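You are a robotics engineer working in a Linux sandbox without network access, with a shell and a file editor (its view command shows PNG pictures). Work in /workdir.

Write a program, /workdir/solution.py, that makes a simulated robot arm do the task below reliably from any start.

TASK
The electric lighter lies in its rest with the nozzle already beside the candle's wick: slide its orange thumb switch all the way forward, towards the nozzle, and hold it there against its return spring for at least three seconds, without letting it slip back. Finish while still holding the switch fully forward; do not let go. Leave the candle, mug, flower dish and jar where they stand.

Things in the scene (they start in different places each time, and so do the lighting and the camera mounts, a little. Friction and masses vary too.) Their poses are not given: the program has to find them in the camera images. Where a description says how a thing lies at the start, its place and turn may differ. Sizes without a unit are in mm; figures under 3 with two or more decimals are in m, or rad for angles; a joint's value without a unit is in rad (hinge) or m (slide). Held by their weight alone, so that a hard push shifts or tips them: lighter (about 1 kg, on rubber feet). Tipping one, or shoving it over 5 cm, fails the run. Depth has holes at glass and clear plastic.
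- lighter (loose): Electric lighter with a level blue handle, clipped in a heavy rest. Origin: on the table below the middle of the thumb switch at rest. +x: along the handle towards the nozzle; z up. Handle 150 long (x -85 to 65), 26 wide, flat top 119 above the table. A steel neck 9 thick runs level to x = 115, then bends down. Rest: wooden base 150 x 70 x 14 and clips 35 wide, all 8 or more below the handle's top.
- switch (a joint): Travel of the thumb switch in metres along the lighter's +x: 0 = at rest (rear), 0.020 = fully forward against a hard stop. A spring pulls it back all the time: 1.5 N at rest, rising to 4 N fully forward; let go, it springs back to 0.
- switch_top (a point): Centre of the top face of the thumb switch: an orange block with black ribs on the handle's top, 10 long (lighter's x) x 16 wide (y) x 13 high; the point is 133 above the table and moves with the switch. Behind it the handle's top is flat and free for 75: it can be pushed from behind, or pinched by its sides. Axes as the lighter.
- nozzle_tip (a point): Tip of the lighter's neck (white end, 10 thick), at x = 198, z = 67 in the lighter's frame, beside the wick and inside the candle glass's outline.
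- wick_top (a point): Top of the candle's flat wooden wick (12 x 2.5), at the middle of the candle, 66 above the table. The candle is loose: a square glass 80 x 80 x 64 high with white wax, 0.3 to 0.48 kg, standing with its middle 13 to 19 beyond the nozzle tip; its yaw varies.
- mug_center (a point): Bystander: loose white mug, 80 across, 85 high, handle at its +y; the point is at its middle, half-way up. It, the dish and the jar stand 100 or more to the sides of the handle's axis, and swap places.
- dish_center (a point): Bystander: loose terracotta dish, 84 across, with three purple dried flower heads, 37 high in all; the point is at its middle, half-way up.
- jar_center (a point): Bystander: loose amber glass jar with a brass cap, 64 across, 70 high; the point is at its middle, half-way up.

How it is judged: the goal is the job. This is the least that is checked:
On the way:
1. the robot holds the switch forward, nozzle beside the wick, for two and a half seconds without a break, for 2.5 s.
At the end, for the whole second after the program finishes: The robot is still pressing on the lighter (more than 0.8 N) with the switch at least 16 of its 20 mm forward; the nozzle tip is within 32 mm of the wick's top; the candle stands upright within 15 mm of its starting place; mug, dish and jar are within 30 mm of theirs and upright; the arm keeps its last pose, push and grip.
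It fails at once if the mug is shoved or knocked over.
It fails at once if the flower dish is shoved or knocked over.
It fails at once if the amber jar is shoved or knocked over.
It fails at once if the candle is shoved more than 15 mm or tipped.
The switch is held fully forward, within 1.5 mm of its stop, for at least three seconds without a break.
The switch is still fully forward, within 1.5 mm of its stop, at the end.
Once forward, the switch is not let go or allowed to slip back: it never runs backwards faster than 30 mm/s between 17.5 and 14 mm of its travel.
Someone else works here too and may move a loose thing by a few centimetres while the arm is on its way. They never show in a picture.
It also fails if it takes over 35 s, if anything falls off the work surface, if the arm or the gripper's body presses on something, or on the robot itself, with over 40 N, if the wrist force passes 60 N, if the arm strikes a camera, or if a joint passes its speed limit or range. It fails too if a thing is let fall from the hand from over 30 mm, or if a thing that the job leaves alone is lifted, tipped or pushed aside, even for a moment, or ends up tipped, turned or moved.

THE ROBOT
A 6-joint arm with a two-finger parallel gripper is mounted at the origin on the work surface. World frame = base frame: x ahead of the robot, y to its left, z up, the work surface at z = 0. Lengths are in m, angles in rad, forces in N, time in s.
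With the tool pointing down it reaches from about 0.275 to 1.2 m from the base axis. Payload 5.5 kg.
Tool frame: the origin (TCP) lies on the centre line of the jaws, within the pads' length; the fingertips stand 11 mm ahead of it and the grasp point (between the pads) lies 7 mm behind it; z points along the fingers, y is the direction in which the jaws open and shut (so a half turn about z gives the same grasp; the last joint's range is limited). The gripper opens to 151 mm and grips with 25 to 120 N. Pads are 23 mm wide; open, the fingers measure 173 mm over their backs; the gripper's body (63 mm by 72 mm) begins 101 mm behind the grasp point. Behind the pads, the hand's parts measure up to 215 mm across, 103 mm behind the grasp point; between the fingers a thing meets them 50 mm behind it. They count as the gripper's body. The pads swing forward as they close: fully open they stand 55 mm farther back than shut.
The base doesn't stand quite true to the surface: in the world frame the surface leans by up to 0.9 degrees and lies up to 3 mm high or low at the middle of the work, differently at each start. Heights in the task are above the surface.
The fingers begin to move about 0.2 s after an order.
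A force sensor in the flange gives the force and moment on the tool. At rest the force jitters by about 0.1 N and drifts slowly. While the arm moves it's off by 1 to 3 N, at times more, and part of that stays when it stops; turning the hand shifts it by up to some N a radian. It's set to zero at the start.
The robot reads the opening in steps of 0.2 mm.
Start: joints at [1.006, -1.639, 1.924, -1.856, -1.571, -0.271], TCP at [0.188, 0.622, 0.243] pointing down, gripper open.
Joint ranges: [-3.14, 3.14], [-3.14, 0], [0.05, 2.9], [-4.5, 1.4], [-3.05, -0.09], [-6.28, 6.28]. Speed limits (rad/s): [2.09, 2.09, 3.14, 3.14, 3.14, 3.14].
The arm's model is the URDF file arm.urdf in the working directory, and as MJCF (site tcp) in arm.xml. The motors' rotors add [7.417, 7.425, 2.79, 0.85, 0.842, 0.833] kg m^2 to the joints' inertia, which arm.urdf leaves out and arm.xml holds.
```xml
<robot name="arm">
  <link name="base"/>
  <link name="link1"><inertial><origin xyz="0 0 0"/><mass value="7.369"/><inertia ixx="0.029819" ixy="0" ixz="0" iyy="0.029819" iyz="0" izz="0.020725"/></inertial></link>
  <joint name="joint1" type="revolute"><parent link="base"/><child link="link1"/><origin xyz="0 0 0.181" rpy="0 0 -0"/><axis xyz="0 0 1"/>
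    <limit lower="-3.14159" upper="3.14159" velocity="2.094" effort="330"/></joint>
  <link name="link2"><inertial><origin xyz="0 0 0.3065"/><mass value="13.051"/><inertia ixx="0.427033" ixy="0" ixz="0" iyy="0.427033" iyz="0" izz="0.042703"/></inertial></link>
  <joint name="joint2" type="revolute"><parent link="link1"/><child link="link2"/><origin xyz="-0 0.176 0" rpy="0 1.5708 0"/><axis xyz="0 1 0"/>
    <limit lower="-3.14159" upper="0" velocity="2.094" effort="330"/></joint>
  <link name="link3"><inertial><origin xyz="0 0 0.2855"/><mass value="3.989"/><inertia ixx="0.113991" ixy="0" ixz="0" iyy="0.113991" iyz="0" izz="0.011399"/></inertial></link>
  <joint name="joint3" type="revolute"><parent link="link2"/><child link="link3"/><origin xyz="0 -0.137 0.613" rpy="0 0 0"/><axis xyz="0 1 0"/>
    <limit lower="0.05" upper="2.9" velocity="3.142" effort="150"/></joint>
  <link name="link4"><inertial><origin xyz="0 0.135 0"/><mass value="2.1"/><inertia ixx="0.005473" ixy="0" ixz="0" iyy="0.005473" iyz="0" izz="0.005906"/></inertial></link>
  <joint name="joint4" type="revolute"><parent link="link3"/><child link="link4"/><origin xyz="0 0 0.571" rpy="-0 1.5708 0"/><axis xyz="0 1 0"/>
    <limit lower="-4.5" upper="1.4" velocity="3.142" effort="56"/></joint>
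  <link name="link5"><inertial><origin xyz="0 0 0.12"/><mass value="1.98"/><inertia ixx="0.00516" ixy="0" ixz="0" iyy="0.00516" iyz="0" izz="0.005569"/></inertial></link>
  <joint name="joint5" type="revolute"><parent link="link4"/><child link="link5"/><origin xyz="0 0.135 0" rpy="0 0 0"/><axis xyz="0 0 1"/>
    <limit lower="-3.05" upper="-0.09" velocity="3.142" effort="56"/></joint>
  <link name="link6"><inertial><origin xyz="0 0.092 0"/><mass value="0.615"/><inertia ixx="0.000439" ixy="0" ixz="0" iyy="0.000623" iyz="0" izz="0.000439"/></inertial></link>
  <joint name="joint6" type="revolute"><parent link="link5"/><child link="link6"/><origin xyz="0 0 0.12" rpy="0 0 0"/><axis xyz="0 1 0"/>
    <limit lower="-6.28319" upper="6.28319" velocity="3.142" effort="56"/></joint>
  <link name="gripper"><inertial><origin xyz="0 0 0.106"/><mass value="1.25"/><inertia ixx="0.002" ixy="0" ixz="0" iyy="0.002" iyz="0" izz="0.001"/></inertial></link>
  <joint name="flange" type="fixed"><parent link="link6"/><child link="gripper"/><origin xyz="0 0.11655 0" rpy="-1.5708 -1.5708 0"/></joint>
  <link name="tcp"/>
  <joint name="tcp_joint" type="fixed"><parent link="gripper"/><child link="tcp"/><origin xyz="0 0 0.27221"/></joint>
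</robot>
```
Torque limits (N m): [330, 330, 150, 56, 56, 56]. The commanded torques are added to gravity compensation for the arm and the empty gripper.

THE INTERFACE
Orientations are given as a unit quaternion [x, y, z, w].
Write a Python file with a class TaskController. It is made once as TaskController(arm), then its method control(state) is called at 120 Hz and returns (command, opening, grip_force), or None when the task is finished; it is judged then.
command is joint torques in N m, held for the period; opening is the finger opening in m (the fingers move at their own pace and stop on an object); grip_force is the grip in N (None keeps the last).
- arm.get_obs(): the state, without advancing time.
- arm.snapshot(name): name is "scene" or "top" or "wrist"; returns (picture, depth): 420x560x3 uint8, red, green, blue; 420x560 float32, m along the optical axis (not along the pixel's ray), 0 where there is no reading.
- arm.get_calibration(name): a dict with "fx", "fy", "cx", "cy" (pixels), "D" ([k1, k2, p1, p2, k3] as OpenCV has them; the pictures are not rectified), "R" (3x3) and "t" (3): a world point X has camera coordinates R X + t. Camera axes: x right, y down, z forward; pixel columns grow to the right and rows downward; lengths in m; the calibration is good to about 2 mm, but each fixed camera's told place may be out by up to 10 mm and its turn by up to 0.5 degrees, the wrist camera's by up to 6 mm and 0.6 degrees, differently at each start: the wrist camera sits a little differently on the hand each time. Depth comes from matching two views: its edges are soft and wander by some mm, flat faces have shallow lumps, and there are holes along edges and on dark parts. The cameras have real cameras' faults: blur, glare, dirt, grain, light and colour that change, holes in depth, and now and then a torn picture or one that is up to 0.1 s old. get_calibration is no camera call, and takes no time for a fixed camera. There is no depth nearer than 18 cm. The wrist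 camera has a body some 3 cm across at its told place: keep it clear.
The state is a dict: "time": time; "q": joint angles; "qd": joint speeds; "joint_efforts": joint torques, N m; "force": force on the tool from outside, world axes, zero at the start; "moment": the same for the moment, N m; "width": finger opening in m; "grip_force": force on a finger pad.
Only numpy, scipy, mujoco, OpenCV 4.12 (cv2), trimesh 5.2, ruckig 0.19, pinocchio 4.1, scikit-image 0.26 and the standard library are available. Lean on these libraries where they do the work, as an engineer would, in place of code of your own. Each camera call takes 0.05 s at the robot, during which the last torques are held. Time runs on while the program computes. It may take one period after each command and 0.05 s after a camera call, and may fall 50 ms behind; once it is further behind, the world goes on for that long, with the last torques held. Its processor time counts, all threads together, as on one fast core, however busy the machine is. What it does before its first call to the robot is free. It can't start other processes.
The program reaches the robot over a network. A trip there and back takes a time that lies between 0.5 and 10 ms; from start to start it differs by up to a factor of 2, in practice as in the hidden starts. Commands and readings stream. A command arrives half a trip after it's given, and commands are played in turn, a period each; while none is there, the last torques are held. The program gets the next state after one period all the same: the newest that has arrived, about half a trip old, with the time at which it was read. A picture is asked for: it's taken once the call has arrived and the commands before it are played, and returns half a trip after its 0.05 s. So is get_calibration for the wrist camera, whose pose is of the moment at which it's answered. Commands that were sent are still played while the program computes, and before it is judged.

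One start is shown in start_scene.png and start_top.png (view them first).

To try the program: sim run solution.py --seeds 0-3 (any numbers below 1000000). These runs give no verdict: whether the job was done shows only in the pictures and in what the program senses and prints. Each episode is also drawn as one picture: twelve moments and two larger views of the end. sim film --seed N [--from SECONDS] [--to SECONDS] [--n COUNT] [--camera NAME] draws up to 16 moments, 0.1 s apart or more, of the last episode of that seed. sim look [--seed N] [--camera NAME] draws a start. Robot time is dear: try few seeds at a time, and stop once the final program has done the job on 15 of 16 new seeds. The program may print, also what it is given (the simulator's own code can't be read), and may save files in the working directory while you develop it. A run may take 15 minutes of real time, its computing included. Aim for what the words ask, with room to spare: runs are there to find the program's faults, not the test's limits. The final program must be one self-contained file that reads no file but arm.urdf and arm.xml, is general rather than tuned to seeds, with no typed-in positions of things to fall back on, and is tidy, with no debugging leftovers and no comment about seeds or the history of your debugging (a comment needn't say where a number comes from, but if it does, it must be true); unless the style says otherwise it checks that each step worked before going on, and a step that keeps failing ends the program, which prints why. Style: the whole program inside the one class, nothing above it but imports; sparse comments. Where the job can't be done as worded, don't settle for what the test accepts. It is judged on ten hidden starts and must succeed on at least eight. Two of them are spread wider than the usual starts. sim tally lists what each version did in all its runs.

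```bash
cd /workdir; ls -la; cat arm.xml; sim --help
```

View /workdir/start_scene.png

View /workdir/start_top.png

```text
total 644
drwxr-xr-x  3 agent agent   4096 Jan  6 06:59 .
drwxr-xr-x 23 root  root    4096 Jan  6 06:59 ..
-rw-r--r--  1 agent agent   2863 Jan  1  1970 arm.urdf
-rw-r--r--  1 agent agent   1917 Jan  1  1970 arm.xml
drwxr-xr-x  2 agent agent   4096 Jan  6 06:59 pics
-rw-r--r--  1 agent agent 346040 Jan  1  1970 start_scene.png
-rw-r--r--  1 agent agent 290259 Jan  1  1970 start_top.png
<mujoco model="arm">
  <compiler angle="radian" eulerseq="XYZ"/>
  <worldbody>
    <body name="link1" pos="0 0 0.181" euler="0 0 -0">
      <joint name="joint1" axis="0 0 1" range="-3.14159 3.14159" armature="7.42"/>
      <inertial pos="0 0 0" mass="7.369" fullinertia="0.029819 0.029819 0.020725 0 0 0"/>
      <body name="link2" pos="-0 0.176 0" euler="0 1.5708 0">
        <joint name="joint2" axis="0 1 0" range="-3.14159 0" armature="7.43"/>
        <inertial pos="0 0 0.3065" mass="13.051" fullinertia="0.427033 0.427033 0.042703 0 0 0"/>
        <body name="link3" pos="0 -0.137 0.613" euler="0 0 0">
          <joint name="joint3" axis="0 1 0" range="0.05 2.9" armature="2.79"/>
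          <inertial pos="0 0 0.2855" mass="3.989" fullinertia="0.113991 0.113991 0.011399 0 0 0"/>
          <body name="link4" pos="0 0 0.571" euler="-0 1.5708 0">
            <joint name="joint4" axis="0 1 0" range="-4.5 1.4" armature="0.85"/>
            <inertial pos="0 0.135 0" mass="2.1" fullinertia="0.005473 0.005473 0.005906 0 0 0"/>
            <body name="link5" pos="0 0.135 0" euler="0 0 0">
              <joint name="joint5" axis="0 0 1" range="-3.05 -0.09" armature="0.842"/>
              <inertial pos="0 0 0.12" mass="1.98" fullinertia="0.00516 0.00516 0.005569 0 0 0"/>
              <body name="link6" pos="0 0 0.12" euler="0 0 0">
                <joint name="joint6" axis="0 1 0" range="-6.28319 6.28319" armature="0.833"/>
                <inertial pos="0 0.092 0" mass="0.615" fullinertia="0.000439 0.000623 0.000439 0 0 0"/>
                <body name="gripper" pos="0 0.11655 0" euler="-1.5708 -1.5708 0">
                  <inertial pos="0 0 0.106" mass="1.25" diaginertia="0.002 0.002 0.001"/>
                  <site name="tcp" pos="0 0 0.27221"/>
                </body>
              </body>
            </body>
          </body>
        </body>
      </body>
    </body>
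  </worldbody>
</mujoco>usage: sim [-h] {run,look,film,tally} ...

positional arguments:
  {run,look,film,tally}

options:
  -h, --help            show this help message and exit
```

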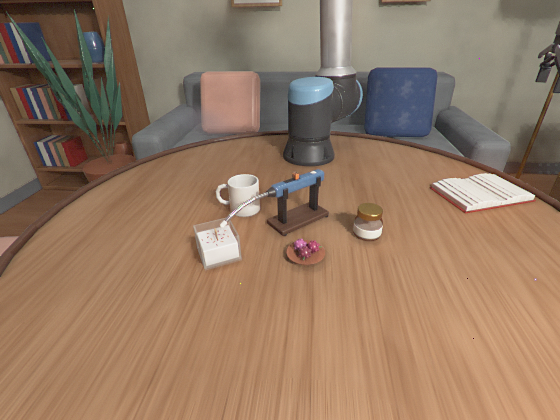

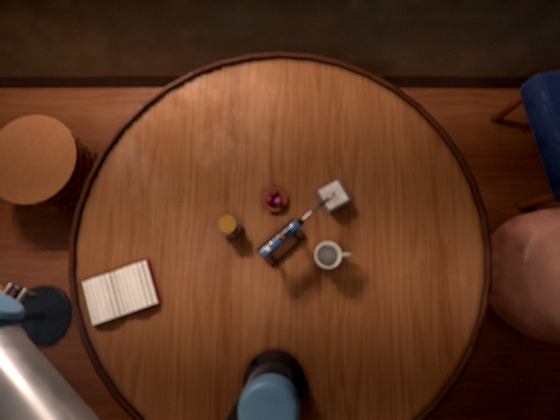

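```bash
cd /workdir; for c in run look film tally; do sim $c --help; done; ls pics; nproc; python -c "import ruckig,pinocchio,mujoco;print(mujoco.__version__)"; sim look --seed 1; sim look --seed 2 --camera wrist
```

```text
usage: sim run [-h] [--seeds SEEDS] [--film] program

positional arguments:
  program

options:
  -h, --help     show this help message and exit
  --seeds SEEDS
  --film
usage: sim look [-h] [--seed SEED] [--camera CAMERA]

options:
  -h, --help       show this help message and exit
  --seed SEED
  --camera CAMERA
usage: sim film [-h] [--seed SEED] [--from START] [--to STOP] [--n N]
                [--camera CAMERA]

options:
  -h, --help       show this help message and exit
  --seed SEED
  --from START
  --to STOP
  --n N
  --camera CAMERA
usage: sim tally [-h] [program]

positional arguments:
  program

options:
  -h, --help  show this help message and exit
4
picture: /workdir/pics/look_1.png
picture: /workdir/pics/look_2.png
Traceback (most recent call last):
  File "<string>", line 1, in <module>
    import ruckig,pinocchio,mujoco;print(mujoco.__version__)
    ^^^^^^^^^^^^^^^^^^^^^^^^^^^^^^
ImportError: libstdc++.so.6: cannot open shared object file: No such file or directory
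```

```bash
cd /workdir; which -a python python3; for m in numpy scipy mujoco cv2 ruckig pinocchio trimesh skimage matplotlib; do python -c "import $m;print('$m ok')" 2>&1 | tail -1; done; python -c "import numpy, cv2, ruckig; print('ok')"; python -c "import mujoco, ruckig; print('ok')"; file $(which sim)
```

View /workdir/pics/look_1.png

View /workdir/pics/look_2.png

```text
/bin/python
/bin/python3
numpy ok
scipy ok
mujoco ok
cv2 ok
ImportError: libstdc++.so.6: cannot open shared object file: No such file or directory
pinocchio ok
trimesh ok
skimage ok
ModuleNotFoundError: No module named 'matplotlib'
ok
ok
bash: file: command not found
```

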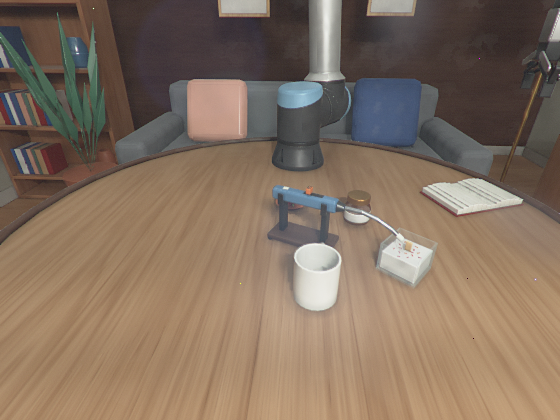

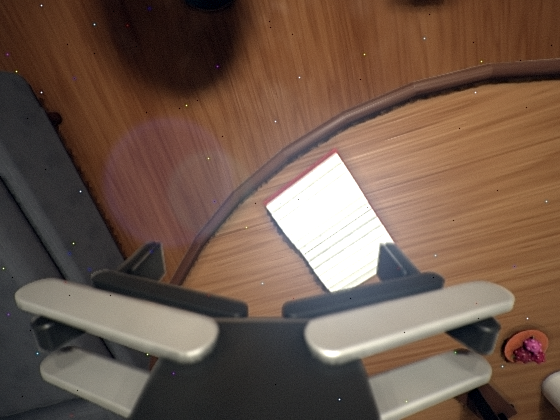

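```bash
cd /workdir; mkdir -p data; cat > probe.py <<'E'
import numpy as np, pickle, glob
class TaskController:
    def __init__(s, arm):
        s.arm=arm; s.n=0
        d={'obs':arm.get_obs()}
        for c in ['scene','top','wrist']:
            d[c]=(arm.snapshot(c),arm.get_calibration(c))
        d['obs2']=arm.get_obs()
        n=len(glob.glob('data/p*.pkl'))
        pickle.dump(d,open('data/p%d_%d.pkl'%(n,int(d['top'][0][0].sum())),'wb'))
        print(d['obs'],d['obs2'])
        for c in ['scene','top','wrist']: print(c,d[c][1])
    def control(s,st):
        return None
E
sim run probe.py --seeds 0-5 | head -120; ls data pics
```

```text
seed 0: ran (1.46 s)
  peaks (forces smoothed over 0.04 s; joint_speed as a share of its limit): {'wrist_N': 0.5, 'joint_speed': 0.0}
  printed:
    {'time': 0.0, 'q': array([ 1.00598542, -1.63833453,  1.92518048, -1.85598747, -1.57079887,
           -0.27103741]), 'qd': array([ 3.22379099e-04, -1.86115625e-04, -6.52174883e-04, -2.72637515e-04,
           -5.35893037e-04, -2.14379200e-05]), 'joint_efforts': array([ 3.25043137e-02, -4.10465637e+01, -4.70681547e+01, -4.50413441e+00,
           -1.65758902e-02,  1.67753920e-03]), 'force': array([0., 0., 0.]), 'moment': array([-7.78044315e-05, -1.09473321e-03,  6.62215502e-04]), 'grip_force': 0.0, 'width': 0.150822} {'time': 0.1583, 'q': array([ 1.00598636, -1.63832744,  1.92515815, -1.85599011, -1.57080587,
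           -0.27098293]), 'qd': array([-4.20588853e-04, -3.34371350e-04,  8.54545466e-05, -1.60159107e-04,
            4.17097744e-04, -9.17419153e-05]), 'joint_efforts': array([ 2.63362167e-02, -4.10575234e+01, -4.70685193e+01, -4.50229318e+00,
           -2.17139270e-02, -9.22510502e-05]), 'force': array([-0.1776036 ,  0.14266114, -0.19638146]), 'moment': array([-0.01313048,  0.00017975,  0.01103254]), 'grip_force': 0.0, 'width': 0.150822}
    scene {'fx': 320.55625000000003, 'fy': 320.6525, 'cx': 281.67, 'cy': 203.83875, 'D': array([-0.0326 ,  0.03686, -0.00016, -0.00024, -0.01284]), 'R': array([[-0.11108299,  0.99364781,  0.01801637],
           [ 0.50818542,  0.07237215, -0.85820152],
           [-0.85405395, -0.08617594, -0.51299665]]), 't': array([ 0.09267897, -0.1665198 ,  1.17975595])}
    top {'fx': 378.0991666666667, 'fy': 377.6208333333334, 'cx': 283.57166666666666, 'cy': 209.75083333333333, 'D': array([-0.0562 ,  0.06441,  0.0006 ,  0.00081, -0.02084]), 'R': array([[-0.01014958, -0.99992504, -0.0068477 ],
           [-0.98560253,  0.01115956, -0.16871016],
           [ 0.16877393,  0.00503678, -0.98564192]]), 't': array([-0.04632248,  0.53052393,  1.15942442])}
    wrist {'fx': 268.68333333333334, 'fy': 283.03333333333336, 'cx': 279.5, 'cy': 209.5, 'D': array([0.0112, 0.0008, 0.    , 0.    , 0.    ]), 'R': array([[ 0.95677813, -0.29081678, -0.00110398],
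           [-0.27481154, -0.90535041,  0.32375802],
           [-0.09515375, -0.3094612 , -0.94613927]]), 't': array([-0.00657319,  0.54960076,  0.66798582])}
seed 1: ran (1.46 s)
  peaks (forces smoothed over 0.04 s; joint_speed as a share of its limit): {'wrist_N': 0.49, 'joint_speed': 0.0}
  printed:
    {'time': 0.0, 'q': array([ 1.00600937, -1.6383293 ,  1.92516072, -1.85600192, -1.57079276,
           -0.27099129]), 'qd': array([-1.20377486e-04,  1.25459984e-04, -5.54390353e-04, -3.57532136e-05,
            6.91681255e-04,  5.38178301e-04]), 'joint_efforts': array([-6.72897270e-01, -3.98631601e+01, -4.72877827e+01, -4.54828420e+00,
           -2.84311892e-02,  4.00194573e-03]), 'force': array([0., 0., 0.]), 'moment': array([0.01268858, 0.00845857, 0.0047812 ]), 'grip_force': 0.0, 'width': 0.150822} {'time': 0.1583, 'q': array([ 1.00600936, -1.63834101,  1.92516399, -1.855994  , -1.57080426,
           -0.27102363]), 'qd': array([-1.75412140e-04, -3.22682583e-04, -3.09429350e-04, -5.43889277e-04,
           -5.28148482e-05,  2.21896951e-04]), 'joint_efforts': array([-6.79223054e-01, -3.98679824e+01, -4.72992755e+01, -4.53981702e+00,
           -3.01136502e-02, -4.23105785e-03]), 'force': array([ 0.0152214 ,  0.18895372, -0.07975016]), 'moment': array([-0.0172901 ,  0.0110493 , -0.01038593]), 'grip_force': 0.0, 'width': 0.150822}
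    scene {'fx': 320.55625000000003, 'fy': 320.6525, 'cx': 281.67, 'cy': 203.83875, 'D': array([-0.0326 ,  0.03686, -0.00016, -0.00024, -0.01284]), 'R': array([[-0.06195816,  0.99804201,  0.00856339],
           [ 0.46591987,  0.03650969, -0.88407337],
           [-0.88265501, -0.05078571, -0.46726967]]), 't': array([ 0.0621168 , -0.15655451,  1.1733159 ])}
    top {'fx': 378.0991666666667, 'fy': 377.6208333333334, 'cx': 283.57166666666666, 'cy': 209.75083333333333, 'D': array([-0.0562 ,  0.06441,  0.0006 ,  0.00081, -0.02084]), 'R': array([[-0.0201384 , -0.99978617, -0.00469584],
           [-0.9861611 ,  0.02063659, -0.16450049],
           [ 0.16456222,  0.00131808, -0.98636582]]), 't': array([-0.0227081 ,  0.52057078,  1.18080489])}
    wrist {'fx': 268.68333333333334, 'fy': 283.03333333333336, 'cx': 279.5, 'cy': 209.5, 'D': array([0.0112, 0.0008, 0.    , 0.    , 0.    ]), 'R': array([[ 0.95678026, -0.29080977, -0.00110364],
           [-0.27480523, -0.90535312,  0.32375579],
           [-0.09515053, -0.30945987, -0.94614004]]), 't': array([-0.00657115,  0.54959734,  0.66798265])}
seed 2: ran (1.46 s)
  peaks (forces smoothed over 0.04 s; joint_speed as a share of its limit): {'wrist_N': 0.48, 'joint_speed': 0.0}
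  printed:
    {'time': 0.0, 'q': array([ 1.0060247 , -1.63831548,  1.92516623, -1.85598966, -1.57081319,
           -0.2709774 ]), 'qd': array([-0.00020079, -0.00027397,  0.00039864,  0.00022813,  0.00038562,
           -0.00049172]), 'joint_efforts': array([ 2.01332126e-01, -4.13281786e+01, -4.70159025e+01, -4.49395573e+00,
           -1.18866476e-02, -2.84174724e-03]), 'force': array([0., 0., 0.]), 'moment': array([-0.00019478,  0.00184337,  0.00139008]), 'grip_force': 0.0, 'width': 0.150822} {'time': 0.1583, 'q': array([ 1.00603106, -1.63833778,  1.92513942, -1.85601216, -1.57077683,
           -0.27098314]), 'qd': array([ 0.00014184,  0.000239  ,  0.00025231, -0.00073696,  0.00033686,
           -0.00032858]), 'joint_efforts': array([ 1.97756376e-01, -4.13291844e+01, -4.70136427e+01, -4.49037561e+00,
           -3.44498255e-03,  5.72305399e-03]), 'force': array([-0.23458371,  0.17696784,  0.0937897 ]), 'moment': array([-0.00216655,  0.00019274,  0.00632446]), 'grip_force': 0.0, 'width': 0.150822}
    scene {'fx': 320.55625000000003, 'fy': 320.6525, 'cx': 281.67, 'cy': 203.83875, 'D': array([-0.0326 ,  0.03686, -0.00016, -0.00024, -0.01284]), 'R': array([[-0.1291654 ,  0.99158818, -0.00831785],
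           [ 0.49899142,  0.05774589, -0.86468085],
           [-0.85692699, -0.11583738, -0.50225277]]), 't': array([ 0.11675002, -0.17934947,  1.18336762])}
    top {'fx': 378.0991666666667, 'fy': 377.6208333333334, 'cx': 283.57166666666666, 'cy': 209.75083333333333, 'D': array([-0.0562 ,  0.06441,  0.0006 ,  0.00081, -0.02084]), 'R': array([[ 0.01127873, -0.99980494,  0.01621333],
           [-0.98420561, -0.0139646 , -0.17647748],
           [ 0.17666947, -0.01396681, -0.98417114]]), 't': array([-0.05850853,  0.53112886,  1.18228263])}
    wrist {'fx': 268.68333333333334, 'fy': 283.03333333333336, 'cx': 279.5, 'cy': 209.5, 'D': array([0.0112, 0.0008, 0.    , 0.    , 0.    ]), 'R': array([[ 0.9567779 , -0.29081752, -0.00110355],
           [-0.27481214, -0.90534943,  0.32376025],
           [-0.09515425, -0.30946338, -0.94613851]]), 't': array([-0.00657642,  0.54960537,  0.66798171])}
seed 3: ran (1.46 s)
  peaks (forces smoothed over 0.04 s; joint_speed as a share of its limit): {'wrist_N': 0.49, 'joint_speed': 0.0}
  printed:
    {'time': 0.0, 'q': array([ 1.00600217, -1.63831746,  1.92514837, -1.85599217, -1.57077362,
           -0.27100034]), 'qd': array([-3.10387217e-04,  3.32858083e-04,  6.05523661e-05,  3.54989770e-04,
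           -1.30066816e-04, -3.42288135e-04]), 'joint_efforts': array([ 8.00415811e-01, -4.14513425e+01, -4.69915428e+01, -4.48434116e+00,
            3.31486900e-02, -5.09111142e-04]), 'force': array([0., 0., 0.]), 'moment': array([-0.00998901,  0.00156455,  0.00761488]), 'grip_force': 0.0, 'width': 0.150822} {'time': 0.1583, 'q': array([ 1.00598316, -1.63830081,  1.92514961, -1.856016  , -1.57081086,
           -0.27099768]), 'qd': array([ 5.84994663e-04,  7.91690128e-05, -3.95750561e-04, -3.54548031e-04,
           -1.82087934e-04,  1.11177836e-04]), 'joint_efforts': array([ 8.01818362e-01, -4.14426784e+01, -4.69937711e+01, -4.48048124e+00,
            2.94551936e-02,  1.52733992e-02]), 'force': array([-0.09908682,  0.26740273,  0.04776173]), 'moment': array([-0.01140874,  0.00955398,  0.00995585]), 'grip_force': 0.0, 'width': 0.150822}
    scene {'fx': 320.55625000000003, 'fy': 320.6525, 'cx': 281.67, 'cy': 203.83875, 'D': array([-0.0326 ,  0.03686, -0.00016, -0.00024, -0.01284]), 'R': array([[-0.1074178 ,  0.99419932, -0.00539709],
           [ 0.5152849 ,  0.05102958, -0.85549837],
           [-0.85026048, -0.09467679, -0.51777738]]), 't': array([ 0.10382297, -0.19194603,  1.18111113])}
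    top {'fx': 378.0991666666667, 'fy': 377.6208333333334, 'cx': 283.57166666666666, 'cy': 209.75083333333333, 'D': array([-0.0562 ,  0.06441,  0.0006 ,  0.00081, -0.02084]), 'R': array([[ 0.02344007, -0.99968838, -0.00858481],
           [-0.98718452, -0.02178931, -0.15808843],
           [ 0.15785211,  0.01218039, -0.98738764]]), 't': array([-0.03920535,  0.5057632 ,  1.18727715])}
    wrist {'fx': 268.68333333333334, 'fy': 283.03333333333336, 'cx': 279.5, 'cy': 209.5, 'D': array([0.0112, 0.0008, 0.    , 0.    , 0.    ]), 'R': array([[ 0.95677633, -0.29082269, -0.00110073],
           [-0.27481783, -0.90534742,  0.32376104],
           [-0.0951536 , -0.3094644 , -0.94613824]]), 't': array([-0.00657729,  0.54960215,  0.66798434])}
seed 4: ran (1.46 s)
  peaks (forces smoothed over 0.04 s; joint_speed as a share of its limit): {'wrist_N': 0.5, 'joint_speed': 0.0}
  printed:
    {'time': 0.0, 'q': array([ 1.00601164, -1.63832826,  1.92516686, -1.85597399, -1.57078997,
           -0.27100186]), 'qd': array([-6.87152199e-05,  1.64262674e-04, -1.90464913e-04, -2.91196805e-04,
           -2.96882041e-04,  1.33093124e-04]), 'joint_efforts': array([-4.95145344e-01, -3.99067042e+01, -4.72873415e+01, -4.54609460e+00,
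           -2.39924090e-02, -2.18296790e-03]), 'force': array([0., 0., 0.]), 'moment': array([ 0.00177197, -0.00331418,  0.01550874]), 'grip_force': 0.0, 'width': 0.150822} {'time': 0.1583, 'q': array([ 1.00599427, -1.63835237,  1.9251491 , -1.8559727 , -1.57077641,
           -0.27098966]), 'qd': array([ 3.48102586e-04,  6.75389782e-04,  2.42950375e-04,  9.87529173e-05,
           -2.74206967e-04,  6.56877136e-04]), 'joint_efforts': array([-5.06764514e-01, -3.99052027e+01, -4.72934187e+01, -4.54023072e+00,
           -2.25855179e-02, -8.24877673e-04]), 'force': array([-0.18257945, -0.23358875, -0.01100016]), 'moment': array([-0.01267464,  0.01186376,  0.00743561]), 'grip_force': 0.0, 'width': 0.150822}
    scene {'fx': 320.55625000000003, 'fy': 320.6525, 'cx': 281.67, 'cy': 203.83875, 'D': array([-0.0326 ,  0.03686, -0.00016, -0.00024, -0.01284]), 'R': array([[-0.09848554,  0.99506711, -0.01191832],
           [ 0.4618416 ,  0.03509502, -0.88626784],
           [-0.8814777 , -0.09278895, -0.46301974]]), 't': array([ 0.07063046, -0.12775065,  1.19698952])}
    top {'fx': 378.0991666666667, 'fy': 377.6208333333334, 'cx': 283.57166666666666, 'cy': 209.75083333333333, 'D': array([-0.0562 ,  0.06441,  0.0006 ,  0.00081, -0.02084]), 'R': array([[ 0.01031014, -0.99985203, -0.01377017],
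           [-0.98511244, -0.00779299, -0.17173451],
           [ 0.17160179,  0.01533577, -0.98504702]]), 't': array([-0.03165661,  0.52738187,  1.17946785])}
    wrist {'fx': 268.68333333333334, 'fy': 283.03333333333336, 'cx': 279.5, 'cy': 209.5, 'D': array([0.0112, 0.0008, 0.    , 0.    , 0.    ]), 'R': array([[ 0.95677983, -0.29081118, -0.00110299],
           [-0.27480671, -0.90535247,  0.32375635],
           [-0.09515056, -0.30946044, -0.94613985]]), 't': array([-0.00657043,  0.54959574,  0.66798179])}
seed 5: ran (1.46 s)
  peaks (forces smoothed over 0.04 s; joint_speed as a share of its limit): {'wrist_N': 0.5, 'joint_speed': 0.0}
  printed:
    {'time': 0.0, 'q': array([ 1.00601039, -1.63833353,  1.92515667, -1.8560184 , -1.57078638,
           -0.27102367]), 'qd': array([ 1.79196136e-04,  6.86907379e-04, -3.24864247e-04, -5.76111275e-04,
            1.98116468e-04, -2.94879188e-05]), 'joint_efforts': array([ 6.18264654e-02, -4.13805936e+01, -4.70097757e+01, -4.48862454e+00,
           -2.91329417e-02,  2.07672536e-03]), 'force': array([0., 0., 0.]), 'moment': array([-0.01492547, -0.00524945, -0.00127335]), 'grip_force': 0.0, 'width': 0.150822} {'time': 0.1583, 'q': array([ 1.00600418, -1.63831539,  1.92514249, -1.85597803, -1.57079559,
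           -0.27100466]), 'qd': array([1.64014032e-04, 9.13614533e-05, 1.94665659e-04, 2.69228714e-04,
           1.36618337e-04, 3.99822561e-04]), 'joint_efforts': array([ 6.37172097e-02, -4.13695446e+01, -4.70141248e+01, -4.48580278e+00,
           -2.33066730e-02,  1.18079093e-03]), 'force': array([-0.17268091,  0.13667576, -0.07575299]), 'moment': array([ 0.00852308, -0.01243445,  0.00112932]), 'grip_force': 0.0, 'width': 0.150822}
    scene {'fx': 320.55625000000003, 'fy': 320.6525, 'cx': 281.67, 'cy': 203.83875, 'D': array([-0.0326 ,  0.03686, -0.00016, -0.00024, -0.01284]), 'R': array([[-0.11418183,  0.99303191,  0.02915725],
           [ 0.48704778,  0.08153415, -0.86956118],
           [-0.86587931, -0.08508711, -0.4929637 ]]), 't': array([ 0.10462007, -0.1566387 ,  1.18099916])}
    top {'fx': 378.0991666666667, 'fy': 377.6208333333334, 'cx': 283.57166666666666, 'cy': 209.75083333333333, 'D': array([-0.0562 ,  0.06441,  0.0006 ,  0.00081, -0.02084]), 'R': array([[-0.01868198, -0.99981915,  0.00355742],
           [-0.9861705 ,  0.01784069, -0.16477092],
           [ 0.16467765, -0.00658647, -0.98632545]]), 't': array([-0.04049406,  0.51733532,  1.16689986])}
    wrist {'fx': 268.68333333333334, 'fy': 283.03333333333336, 'cx': 279.5, 'cy': 209.5, 'D': array([0.0112, 0.0008, 0.    , 0.    , 0.    ]), 'R': array([[ 0.95677783, -0.29081774, -0.00110465],
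           [-0.2748121 , -0.90534975,  0.32375939],
           [-0.09515507, -0.30946224, -0.9461388 ]]), 't': array([-0.00657545,  0.54960583,  0.66798317])}
6 run
data:
p0_52262031.pkl
p1_73112884.pkl
p2_63482977.pkl
p3_64451401.pkl
p4_85447149.pkl
p5_53134691.pkl

pics:
look_1.png
look_2.png
```

```bash
cd /workdir; cat > v.py <<'E'
import numpy as np,pickle,glob,cv2,mujoco
rows=[]
m=mujoco.MjModel.from_xml_path('arm.xml');d=mujoco.MjData(m)
def cloud(dep,c):
    u,v=np.meshgrid(np.arange(560),np.arange(420))
    K=np.array([[c['fx'],0,c['cx']],[0,c['fy'],c['cy']],[0,0,1]])
    n=cv2.undistortPoints(np.stack([u,v],-1).reshape(-1,1,2).astype(float),K,c['D']).reshape(420,560,2)
    P=np.dstack([n*dep[...,None],dep]); return (P-c['t'])@c['R']
for f in sorted(glob.glob('data/p*.pkl')):
    D=pickle.load(open(f,'rb')); r=[]
    for c,(y0,x0) in [('scene',(130,150)),('top',(130,150))]:
        (im,dep),cal=D[c]; P=cloud(dep,cal)
        z=cv2.applyColorMap(np.clip((P[...,2]+.02)/.17*255,0,255).astype(np.uint8),cv2.COLORMAP_JET); z[dep==0]=0
        for a in (im[...,::-1],z): r.append(cv2.resize(a[y0:y0+190,x0:x0+290],None,fx=1.6,fy=1.6))
    rows.append(np.hstack(r))
cv2.imwrite('pics/a.png',np.vstack(rows))
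d.qpos=D['obs']['q'];mujoco.mj_forward(m,d);R=d.site_xmat[0].reshape(3,3);p=d.site_xpos[0]
c=D['wrist'][1];print(p,R,'\ncam in tool',R.T@(-c['R'].T@c['t']-p),'\n',R.T@c['R'].T)
for k in ['scene','top']:c=D[k][1];print(-c['R'].T@c['t'])
E
python v.py
```

View /workdir/pics/a.png

```text
[0.18789381 0.62162748 0.24209308] [[ 2.89570815e-01  9.57156175e-01 -8.94781916e-04]
 [ 9.57155246e-01 -2.89571849e-01 -1.40686731e-03]
 [-1.60569538e-03 -4.49057493e-04 -9.99998610e-01]] 
cam in tool [ 0.08650456  0.00809178 -0.21211158] 
 [[-1.29415850e-03 -9.46658725e-01 -3.22235292e-01]
 [ 9.99998947e-01 -1.01373644e-03 -1.03804487e-03]
 [ 6.56012574e-04 -3.22236296e-01  9.46659041e-01]]
[1.12107621 0.04526876 0.44185027]
[ 0.31745803 -0.04563009  1.25196505]
```

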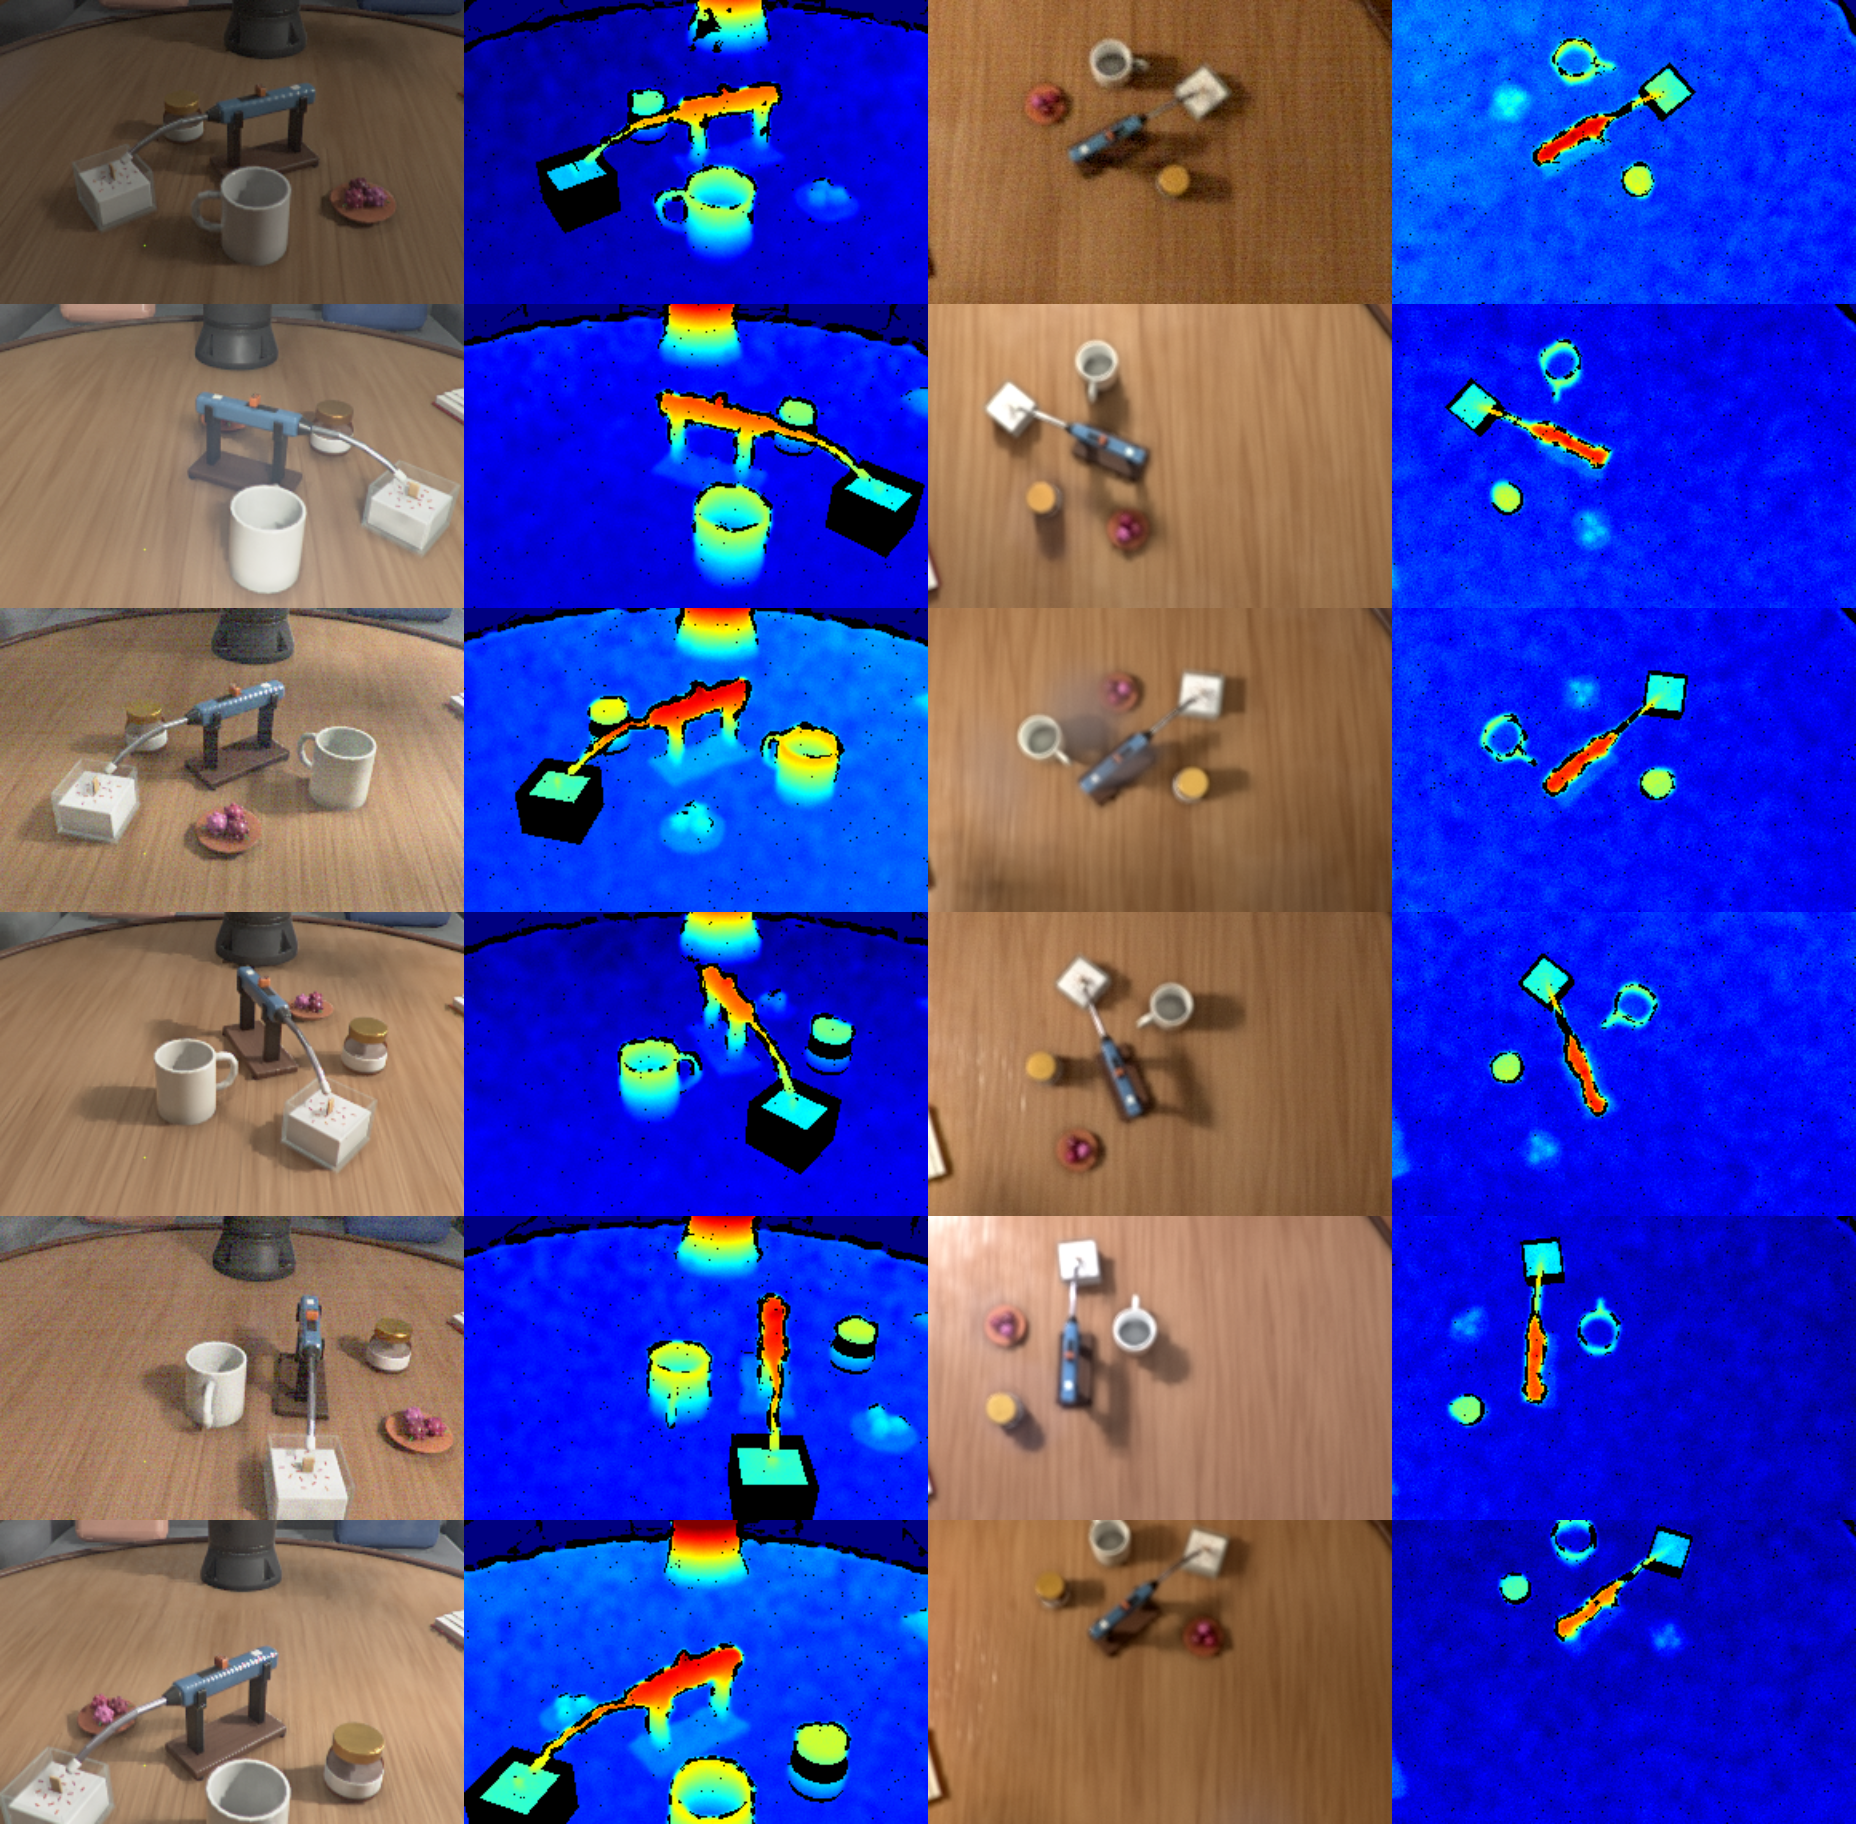

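```bash
cd /workdir; cat > base.py <<'E'
import numpy as np
import cv2
import mujoco
import pickle, time
from scipy.spatial.transform import Rotation


class TaskController:
    DT = 1 / 120
    HANDLE_TOP = 0.119
    TIP = 0.011

    def __init__(self, arm):
        self.arm = arm
        self.model = mujoco.MjModel.from_xml_path("arm.xml")
        self.model.opt.gravity[:] = 0
        self.data = mujoco.MjData(self.model)
        self.rays = {}
        for name in ("top", "scene", "wrist"):
            self.rays[name] = self.pixel_rays(arm.get_calibration(name))
        self.state = arm.get_obs()
        self.q_ref = np.array(self.state["q"])
        self.qd_ref = np.zeros(6)
        self.qdd_ref = np.zeros(6)
        self.integral = np.zeros(6)
        self.pos, rot, _ = self.kinematics(self.q_ref)
        self.yaw = np.arctan2(rot[1, 0], rot[0, 0])
        self.script = self.job()
        self.log=[]; self.shots=[]; self.tag=''

    def control(self, state):
        self.state = state
        try:
            next(self.script)
        except StopIteration:
            pickle.dump((self.log,self.shots),open('data/r_%d.pkl'%time.time(),'wb'))
            return None
        tau=self.torque()
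        self.log.append(dict(state,tau=tau,qr=self.q_ref.copy(),qdr=self.qd_ref.copy(),pos=self.pos.copy(),p=self.kinematics(state['q'])[0],yaw=self.yaw,tag=self.tag,I=self.integral.copy()))
        return tau, 0.0, 40.0

    def kinematics(self, q):
        self.data.qpos[:] = q
        mujoco.mj_kinematics(self.model, self.data)
        mujoco.mj_comPos(self.model, self.data)
        jac = np.zeros((6, 6))
        mujoco.mj_jacSite(self.model, self.data, jac[:3], jac[3:], 0)
        return self.data.site_xpos[0].copy(), self.data.site_xmat[0].reshape(3, 3).copy(), jac

    def solve(self, pos, yaw, q):
        c, s = np.cos(yaw), np.sin(yaw)
        goal = np.array([[c, s, 0], [s, -c, 0], [0, 0, -1]])
        for _ in range(30):
            p, rot, jac = self.kinematics(q)
            err = np.r_[pos - p, Rotation.from_matrix(goal @ rot.T).as_rotvec()]
            if np.abs(err).max() < 1e-8:
                break
            q = q + np.linalg.solve(jac, err)
        return q

    def aim(self, pos, yaw):
        q = self.solve(pos, yaw, self.q_ref)
        qd = (q - self.q_ref) / self.DT
        self.qdd_ref = np.clip((qd - self.qd_ref) / self.DT,-8,8)
        self.q_ref, self.qd_ref, self.pos, self.yaw = q, qd, np.array(pos), yaw

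    def torque(self):
        q, qd = self.state["q"], self.state["qd"]
        w = 26.0
        err = self.q_ref - 1.5*self.DT*self.qd_ref - q
        self.data.qpos[:], self.data.qvel[:] = q, self.qd_ref
        mujoco.mj_forward(self.model, self.data)
        mass = np.zeros((6, 6))
        mujoco.mj_fullM(self.model, mass, self.data.qM)
        self.integral = np.clip(self.integral + mass @ err * w * w * 4 * self.DT, -20, 20)
        acc = self.qdd_ref + w * w * err + 1.5 * w * (self.qd_ref - qd)
        return mass @ acc + self.data.qfrc_bias + self.integral

    def wait(self, seconds):
        for _ in range(round(seconds / self.DT)):
            self.aim(self.pos, self.yaw)
            yield

    def move(self, pos, yaw, speed=0.35):
        p0, yaw0 = self.pos, self.yaw
        dist=np.linalg.norm(pos-p0)
        T=max(dist/speed, abs(yaw-yaw0)/1.0, np.sqrt(dist*5.8/1.0),0.3)
        n=int(T/self.DT)
        for i in range(1,n+1):
            u=i/n; s=u**3*(10-15*u+6*u*u)
            self.aim(p0+s*(pos-p0), yaw0+s*(yaw-yaw0))
            yield

    @staticmethod
    def pixel_rays(cal):
        K = np.array([[cal["fx"], 0, cal["cx"]], [0, cal["fy"], cal["cy"]], [0, 0, 1]])
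        uv = np.dstack(np.meshgrid(np.arange(560.0), np.arange(420.0)))
        xy = cv2.undistortPoints(uv.reshape(-1, 1, 2), K, np.asarray(cal["D"])).reshape(420, 560, 2)
        return np.dstack([xy, np.ones((420, 560))]).astype(np.float32)

    def look(self,name):
        im,dep=self.arm.snapshot(name); cal=self.arm.get_calibration(name)
        self.shots.append(dict(name=name,im=im,dep=dep,cal=cal,q=self.state['q'],t=self.state['time'],tag=self.tag))
        return im,dep,cal

    def survey(self,name):
        im,dep,cal=self.look(name)
        ok=dep>0
        P=(self.rays[name][ok]*dep[ok][:,None]-cal['t'])@cal['R']
        r=np.hypot(P[:,0],P[:,1])
        P=P[(r>0.22)&(r<1.05)&(P[:,0]>0.1)&(np.abs(P[:,2]-0.06)<0.13)]
        A=np.c_[P[:,:2],np.ones(len(P))]
        plane=np.zeros(3)
        for tol in (0.03,0.012,0.006):
            k=np.abs(P[::7,2]-A[::7]@plane)<tol
            plane=np.linalg.lstsq(A[::7][k],P[::7,2][k],rcond=None)[0]
        h=P[:,2]-A@plane
        Q=P[(h>0.1)&(h<0.145)]
        ij=np.round((Q[:,:2]+1.1)/0.008).astype(int)
        grid=np.zeros((280,280),np.uint8); grid[ij[:,0],ij[:,1]]=1
        n,lab=cv2.connectedComponents(cv2.dilate(grid,np.ones((2,2),np.uint8)))
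        lab=lab[ij[:,0],ij[:,1]]
        best=None
        for i in range(1,n):
            C=Q[lab==i,:2]
            if len(C)<40: continue
            c=C.mean(0); ax=np.linalg.svd(C-c,full_matrices=False)[2][0]; sd=np.array([-ax[1],ax[0]])
            L=np.ptp(np.percentile((C-c)@ax,[2,98])); W=np.ptp(np.percentile((C-c)@sd,[5,95]))
            if not(0.1<L<0.24 and W<0.045): continue
            x=(P[:,:2]-c)@ax; k=(np.abs((P[:,:2]-c)@sd)<0.03)&(h>0.03)&(h<0.1)&(np.abs(np.abs(x)-0.2)<0.07)
            if (x[k]<0).sum()>(x[k]>0).sum(): ax=-ax
            rear=np.percentile((C-c)@ax,1)
            o=c+ax*(rear+0.083)
            if best is None or len(C)>best[0]: best=(len(C),np.r_[o,0],np.arctan2(ax[1],ax[0]),L,W,plane)
        return best

    def job(self):
        yield
        a=self.survey('top'); yield
        b=self.survey('scene'); print(a,b)
        o,yaw=a[1],a[2]
        f=np.array([np.cos(yaw),np.sin(yaw),0]); up=np.array([0,0,1.])
        self.tag='go'
        yield from self.move(o-0.07*f+0.22*up,yaw)
        yield from self.wait(0.4)
        self.tag='v1'; self.look('wrist'); yield from self.wait(0.1); self.look('wrist')
        yield from self.move(o-0.04*f+0.165*up,yaw)
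        yield from self.wait(0.4)
        self.tag='v2'; self.look('wrist'); yield from self.wait(0.1); self.look('wrist');self.look('scene')
        self.tag='slow'
        p0=self.pos
        for i in range(300):
            self.aim(p0+f*0.008*i*self.DT,yaw); yield
        self.tag='rest'
        yield from self.wait(1.0)
E
cat > t.py <<'E'
import pickle,glob,base,numpy as np,time
np.set_printoptions(precision=4,suppress=True)
for f in sorted(glob.glob('data/p*.pkl')):
    D=pickle.load(open(f,'rb'))
    class A:
        def get_obs(s):return D['obs']
        def snapshot(s,n):return D[n][0]
        def get_calibration(s,n):return D[n][1]
    c=base.TaskController(A())
    for n in('top','scene'):
        t=time.time();print(n,c.survey(n),time.time()-t)
c.control(D['obs'])
E
python t.py
```

```text
top (325, array([0.5045, 0.0036, 0.    ]), np.float64(-1.0241281615986053), np.float64(0.13385445563594212), np.float64(0.021019238750324937), array([0.0054, 0.0121, 0.0115])) 0.08157896995544434
scene (764, array([0.4971, 0.0123, 0.    ]), np.float64(-1.0807934252094364), np.float64(0.19618206089704224), np.float64(0.023728257379435177), array([ 0.0004,  0.0174, -0.0079])) 0.03457140922546387
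top (309, array([0.4942, 0.0488, 0.    ]), np.float64(1.1140576345175077), np.float64(0.13975694270490202), np.float64(0.01999622456328646), array([-0.0167,  0.0058,  0.0113])) 0.03824949264526367
scene (835, array([0.5136, 0.0233, 0.    ]), np.float64(1.1670300202917196), np.float64(0.19408931906772034), np.float64(0.027872520008408896), array([-0.0127,  0.0024,  0.0047])) 0.03699612617492676
top (362, array([ 0.4756, -0.01  ,  0.    ]), np.float64(-0.8893768539280033), np.float64(0.14149466736441313), np.float64(0.0210452712418316), array([-0.0028,  0.0102,  0.0056])) 0.02949810028076172
scene (685, array([ 0.474 , -0.0085,  0.    ]), np.float64(-0.8852057817235445), np.float64(0.20458374594676815), np.float64(0.02564662055176074), array([-0.0069,  0.0145,  0.0178])) 0.0264589786529541
top (304, array([0.4371, 0.0163, 0.    ]), np.float64(0.4134528966343519), np.float64(0.14038918267464873), np.float64(0.01992624828691953), array([ 0.0129, -0.0014, -0.0039])) 0.03590035438537598
scene (444, array([0.4228, 0.0109, 0.    ]), np.float64(0.4076130480858017), np.float64(0.16324973719525904), np.float64(0.023945411412741834), array([ 0.0163,  0.0015, -0.0127])) 0.03874540328979492
top (353, array([0.4903, 0.0851, 0.    ]), np.float64(-0.023002121525822174), np.float64(0.14142200072939964), np.float64(0.023180586269974945), array([-0.0022,  0.014 , -0.0035])) 0.03481268882751465
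scene (473, array([0.4876, 0.0805, 0.    ]), np.float64(-0.031033857027108352), np.float64(0.1914052871474981), np.float64(0.021027810045374518), array([-0.0043,  0.0085,  0.008 ])) 0.03680777549743652
top (295, array([ 0.6015, -0.0019,  0.    ]), np.float64(-0.8727419866047835), np.float64(0.13995446973465314), np.float64(0.0214679180526772), array([-0.0117,  0.0007, -0.0021])) 0.028479337692260742
scene (1011, array([0.6043, 0.0015, 0.    ]), np.float64(-0.8510029708388843), np.float64(0.18705592954196937), np.float64(0.02484039896502106), array([-0.0156, -0.004 ,  0.0181])) 0.031853675842285156
Traceback (most recent call last):
  File "/workdir/t.py", line 12, in <module>
    c.control(D['obs'])
    ~~~~~~~~~^^^^^^^^^^
  File "/workdir/base.py", line 38, in control
    tau=self.torque()
  File "/workdir/base.py", line 74, in torque
    mujoco.mj_fullM(self.model, mass, self.data.qM)
    ~~~~~~~~~~~~~~~^^^^^^^^^^^^^^^^^^^^^^^^^^^^^^^^
TypeError: mj_fullM(): incompatible function arguments. The following argument types are supported:
    1. (m: mujoco._structs.MjModel, d: mujoco._structs.MjData, dst: typing.Annotated[numpy.typing.NDArray[numpy.float64], "[m, n]", "flags.writeable", "flags.c_contiguous"]) -> None

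Invoked with: <mujoco._structs.MjModel object at 0x7f67d45a67f0>, array([[0., 0., 0., 0., 0., 0.],
       [0., 0., 0., 0., 0., 0.],
       [0., 0., 0., 0., 0., 0.],
       [0., 0., 0., 0., 0., 0.],
       [0., 0., 0., 0., 0., 0.],
       [0., 0., 0., 0., 0., 0.]]), array([10.4606, 13.565 , -1.1922,  5.9162,  1.9376,  0.2381,  0.9856,
        0.4422,  0.2179,  0.0584,  0.9171, -0.    , -0.    , -0.    ,
        0.2095,  0.8346, -0.    ,  0.    ,  0.    , -0.    , -0.0016])
```

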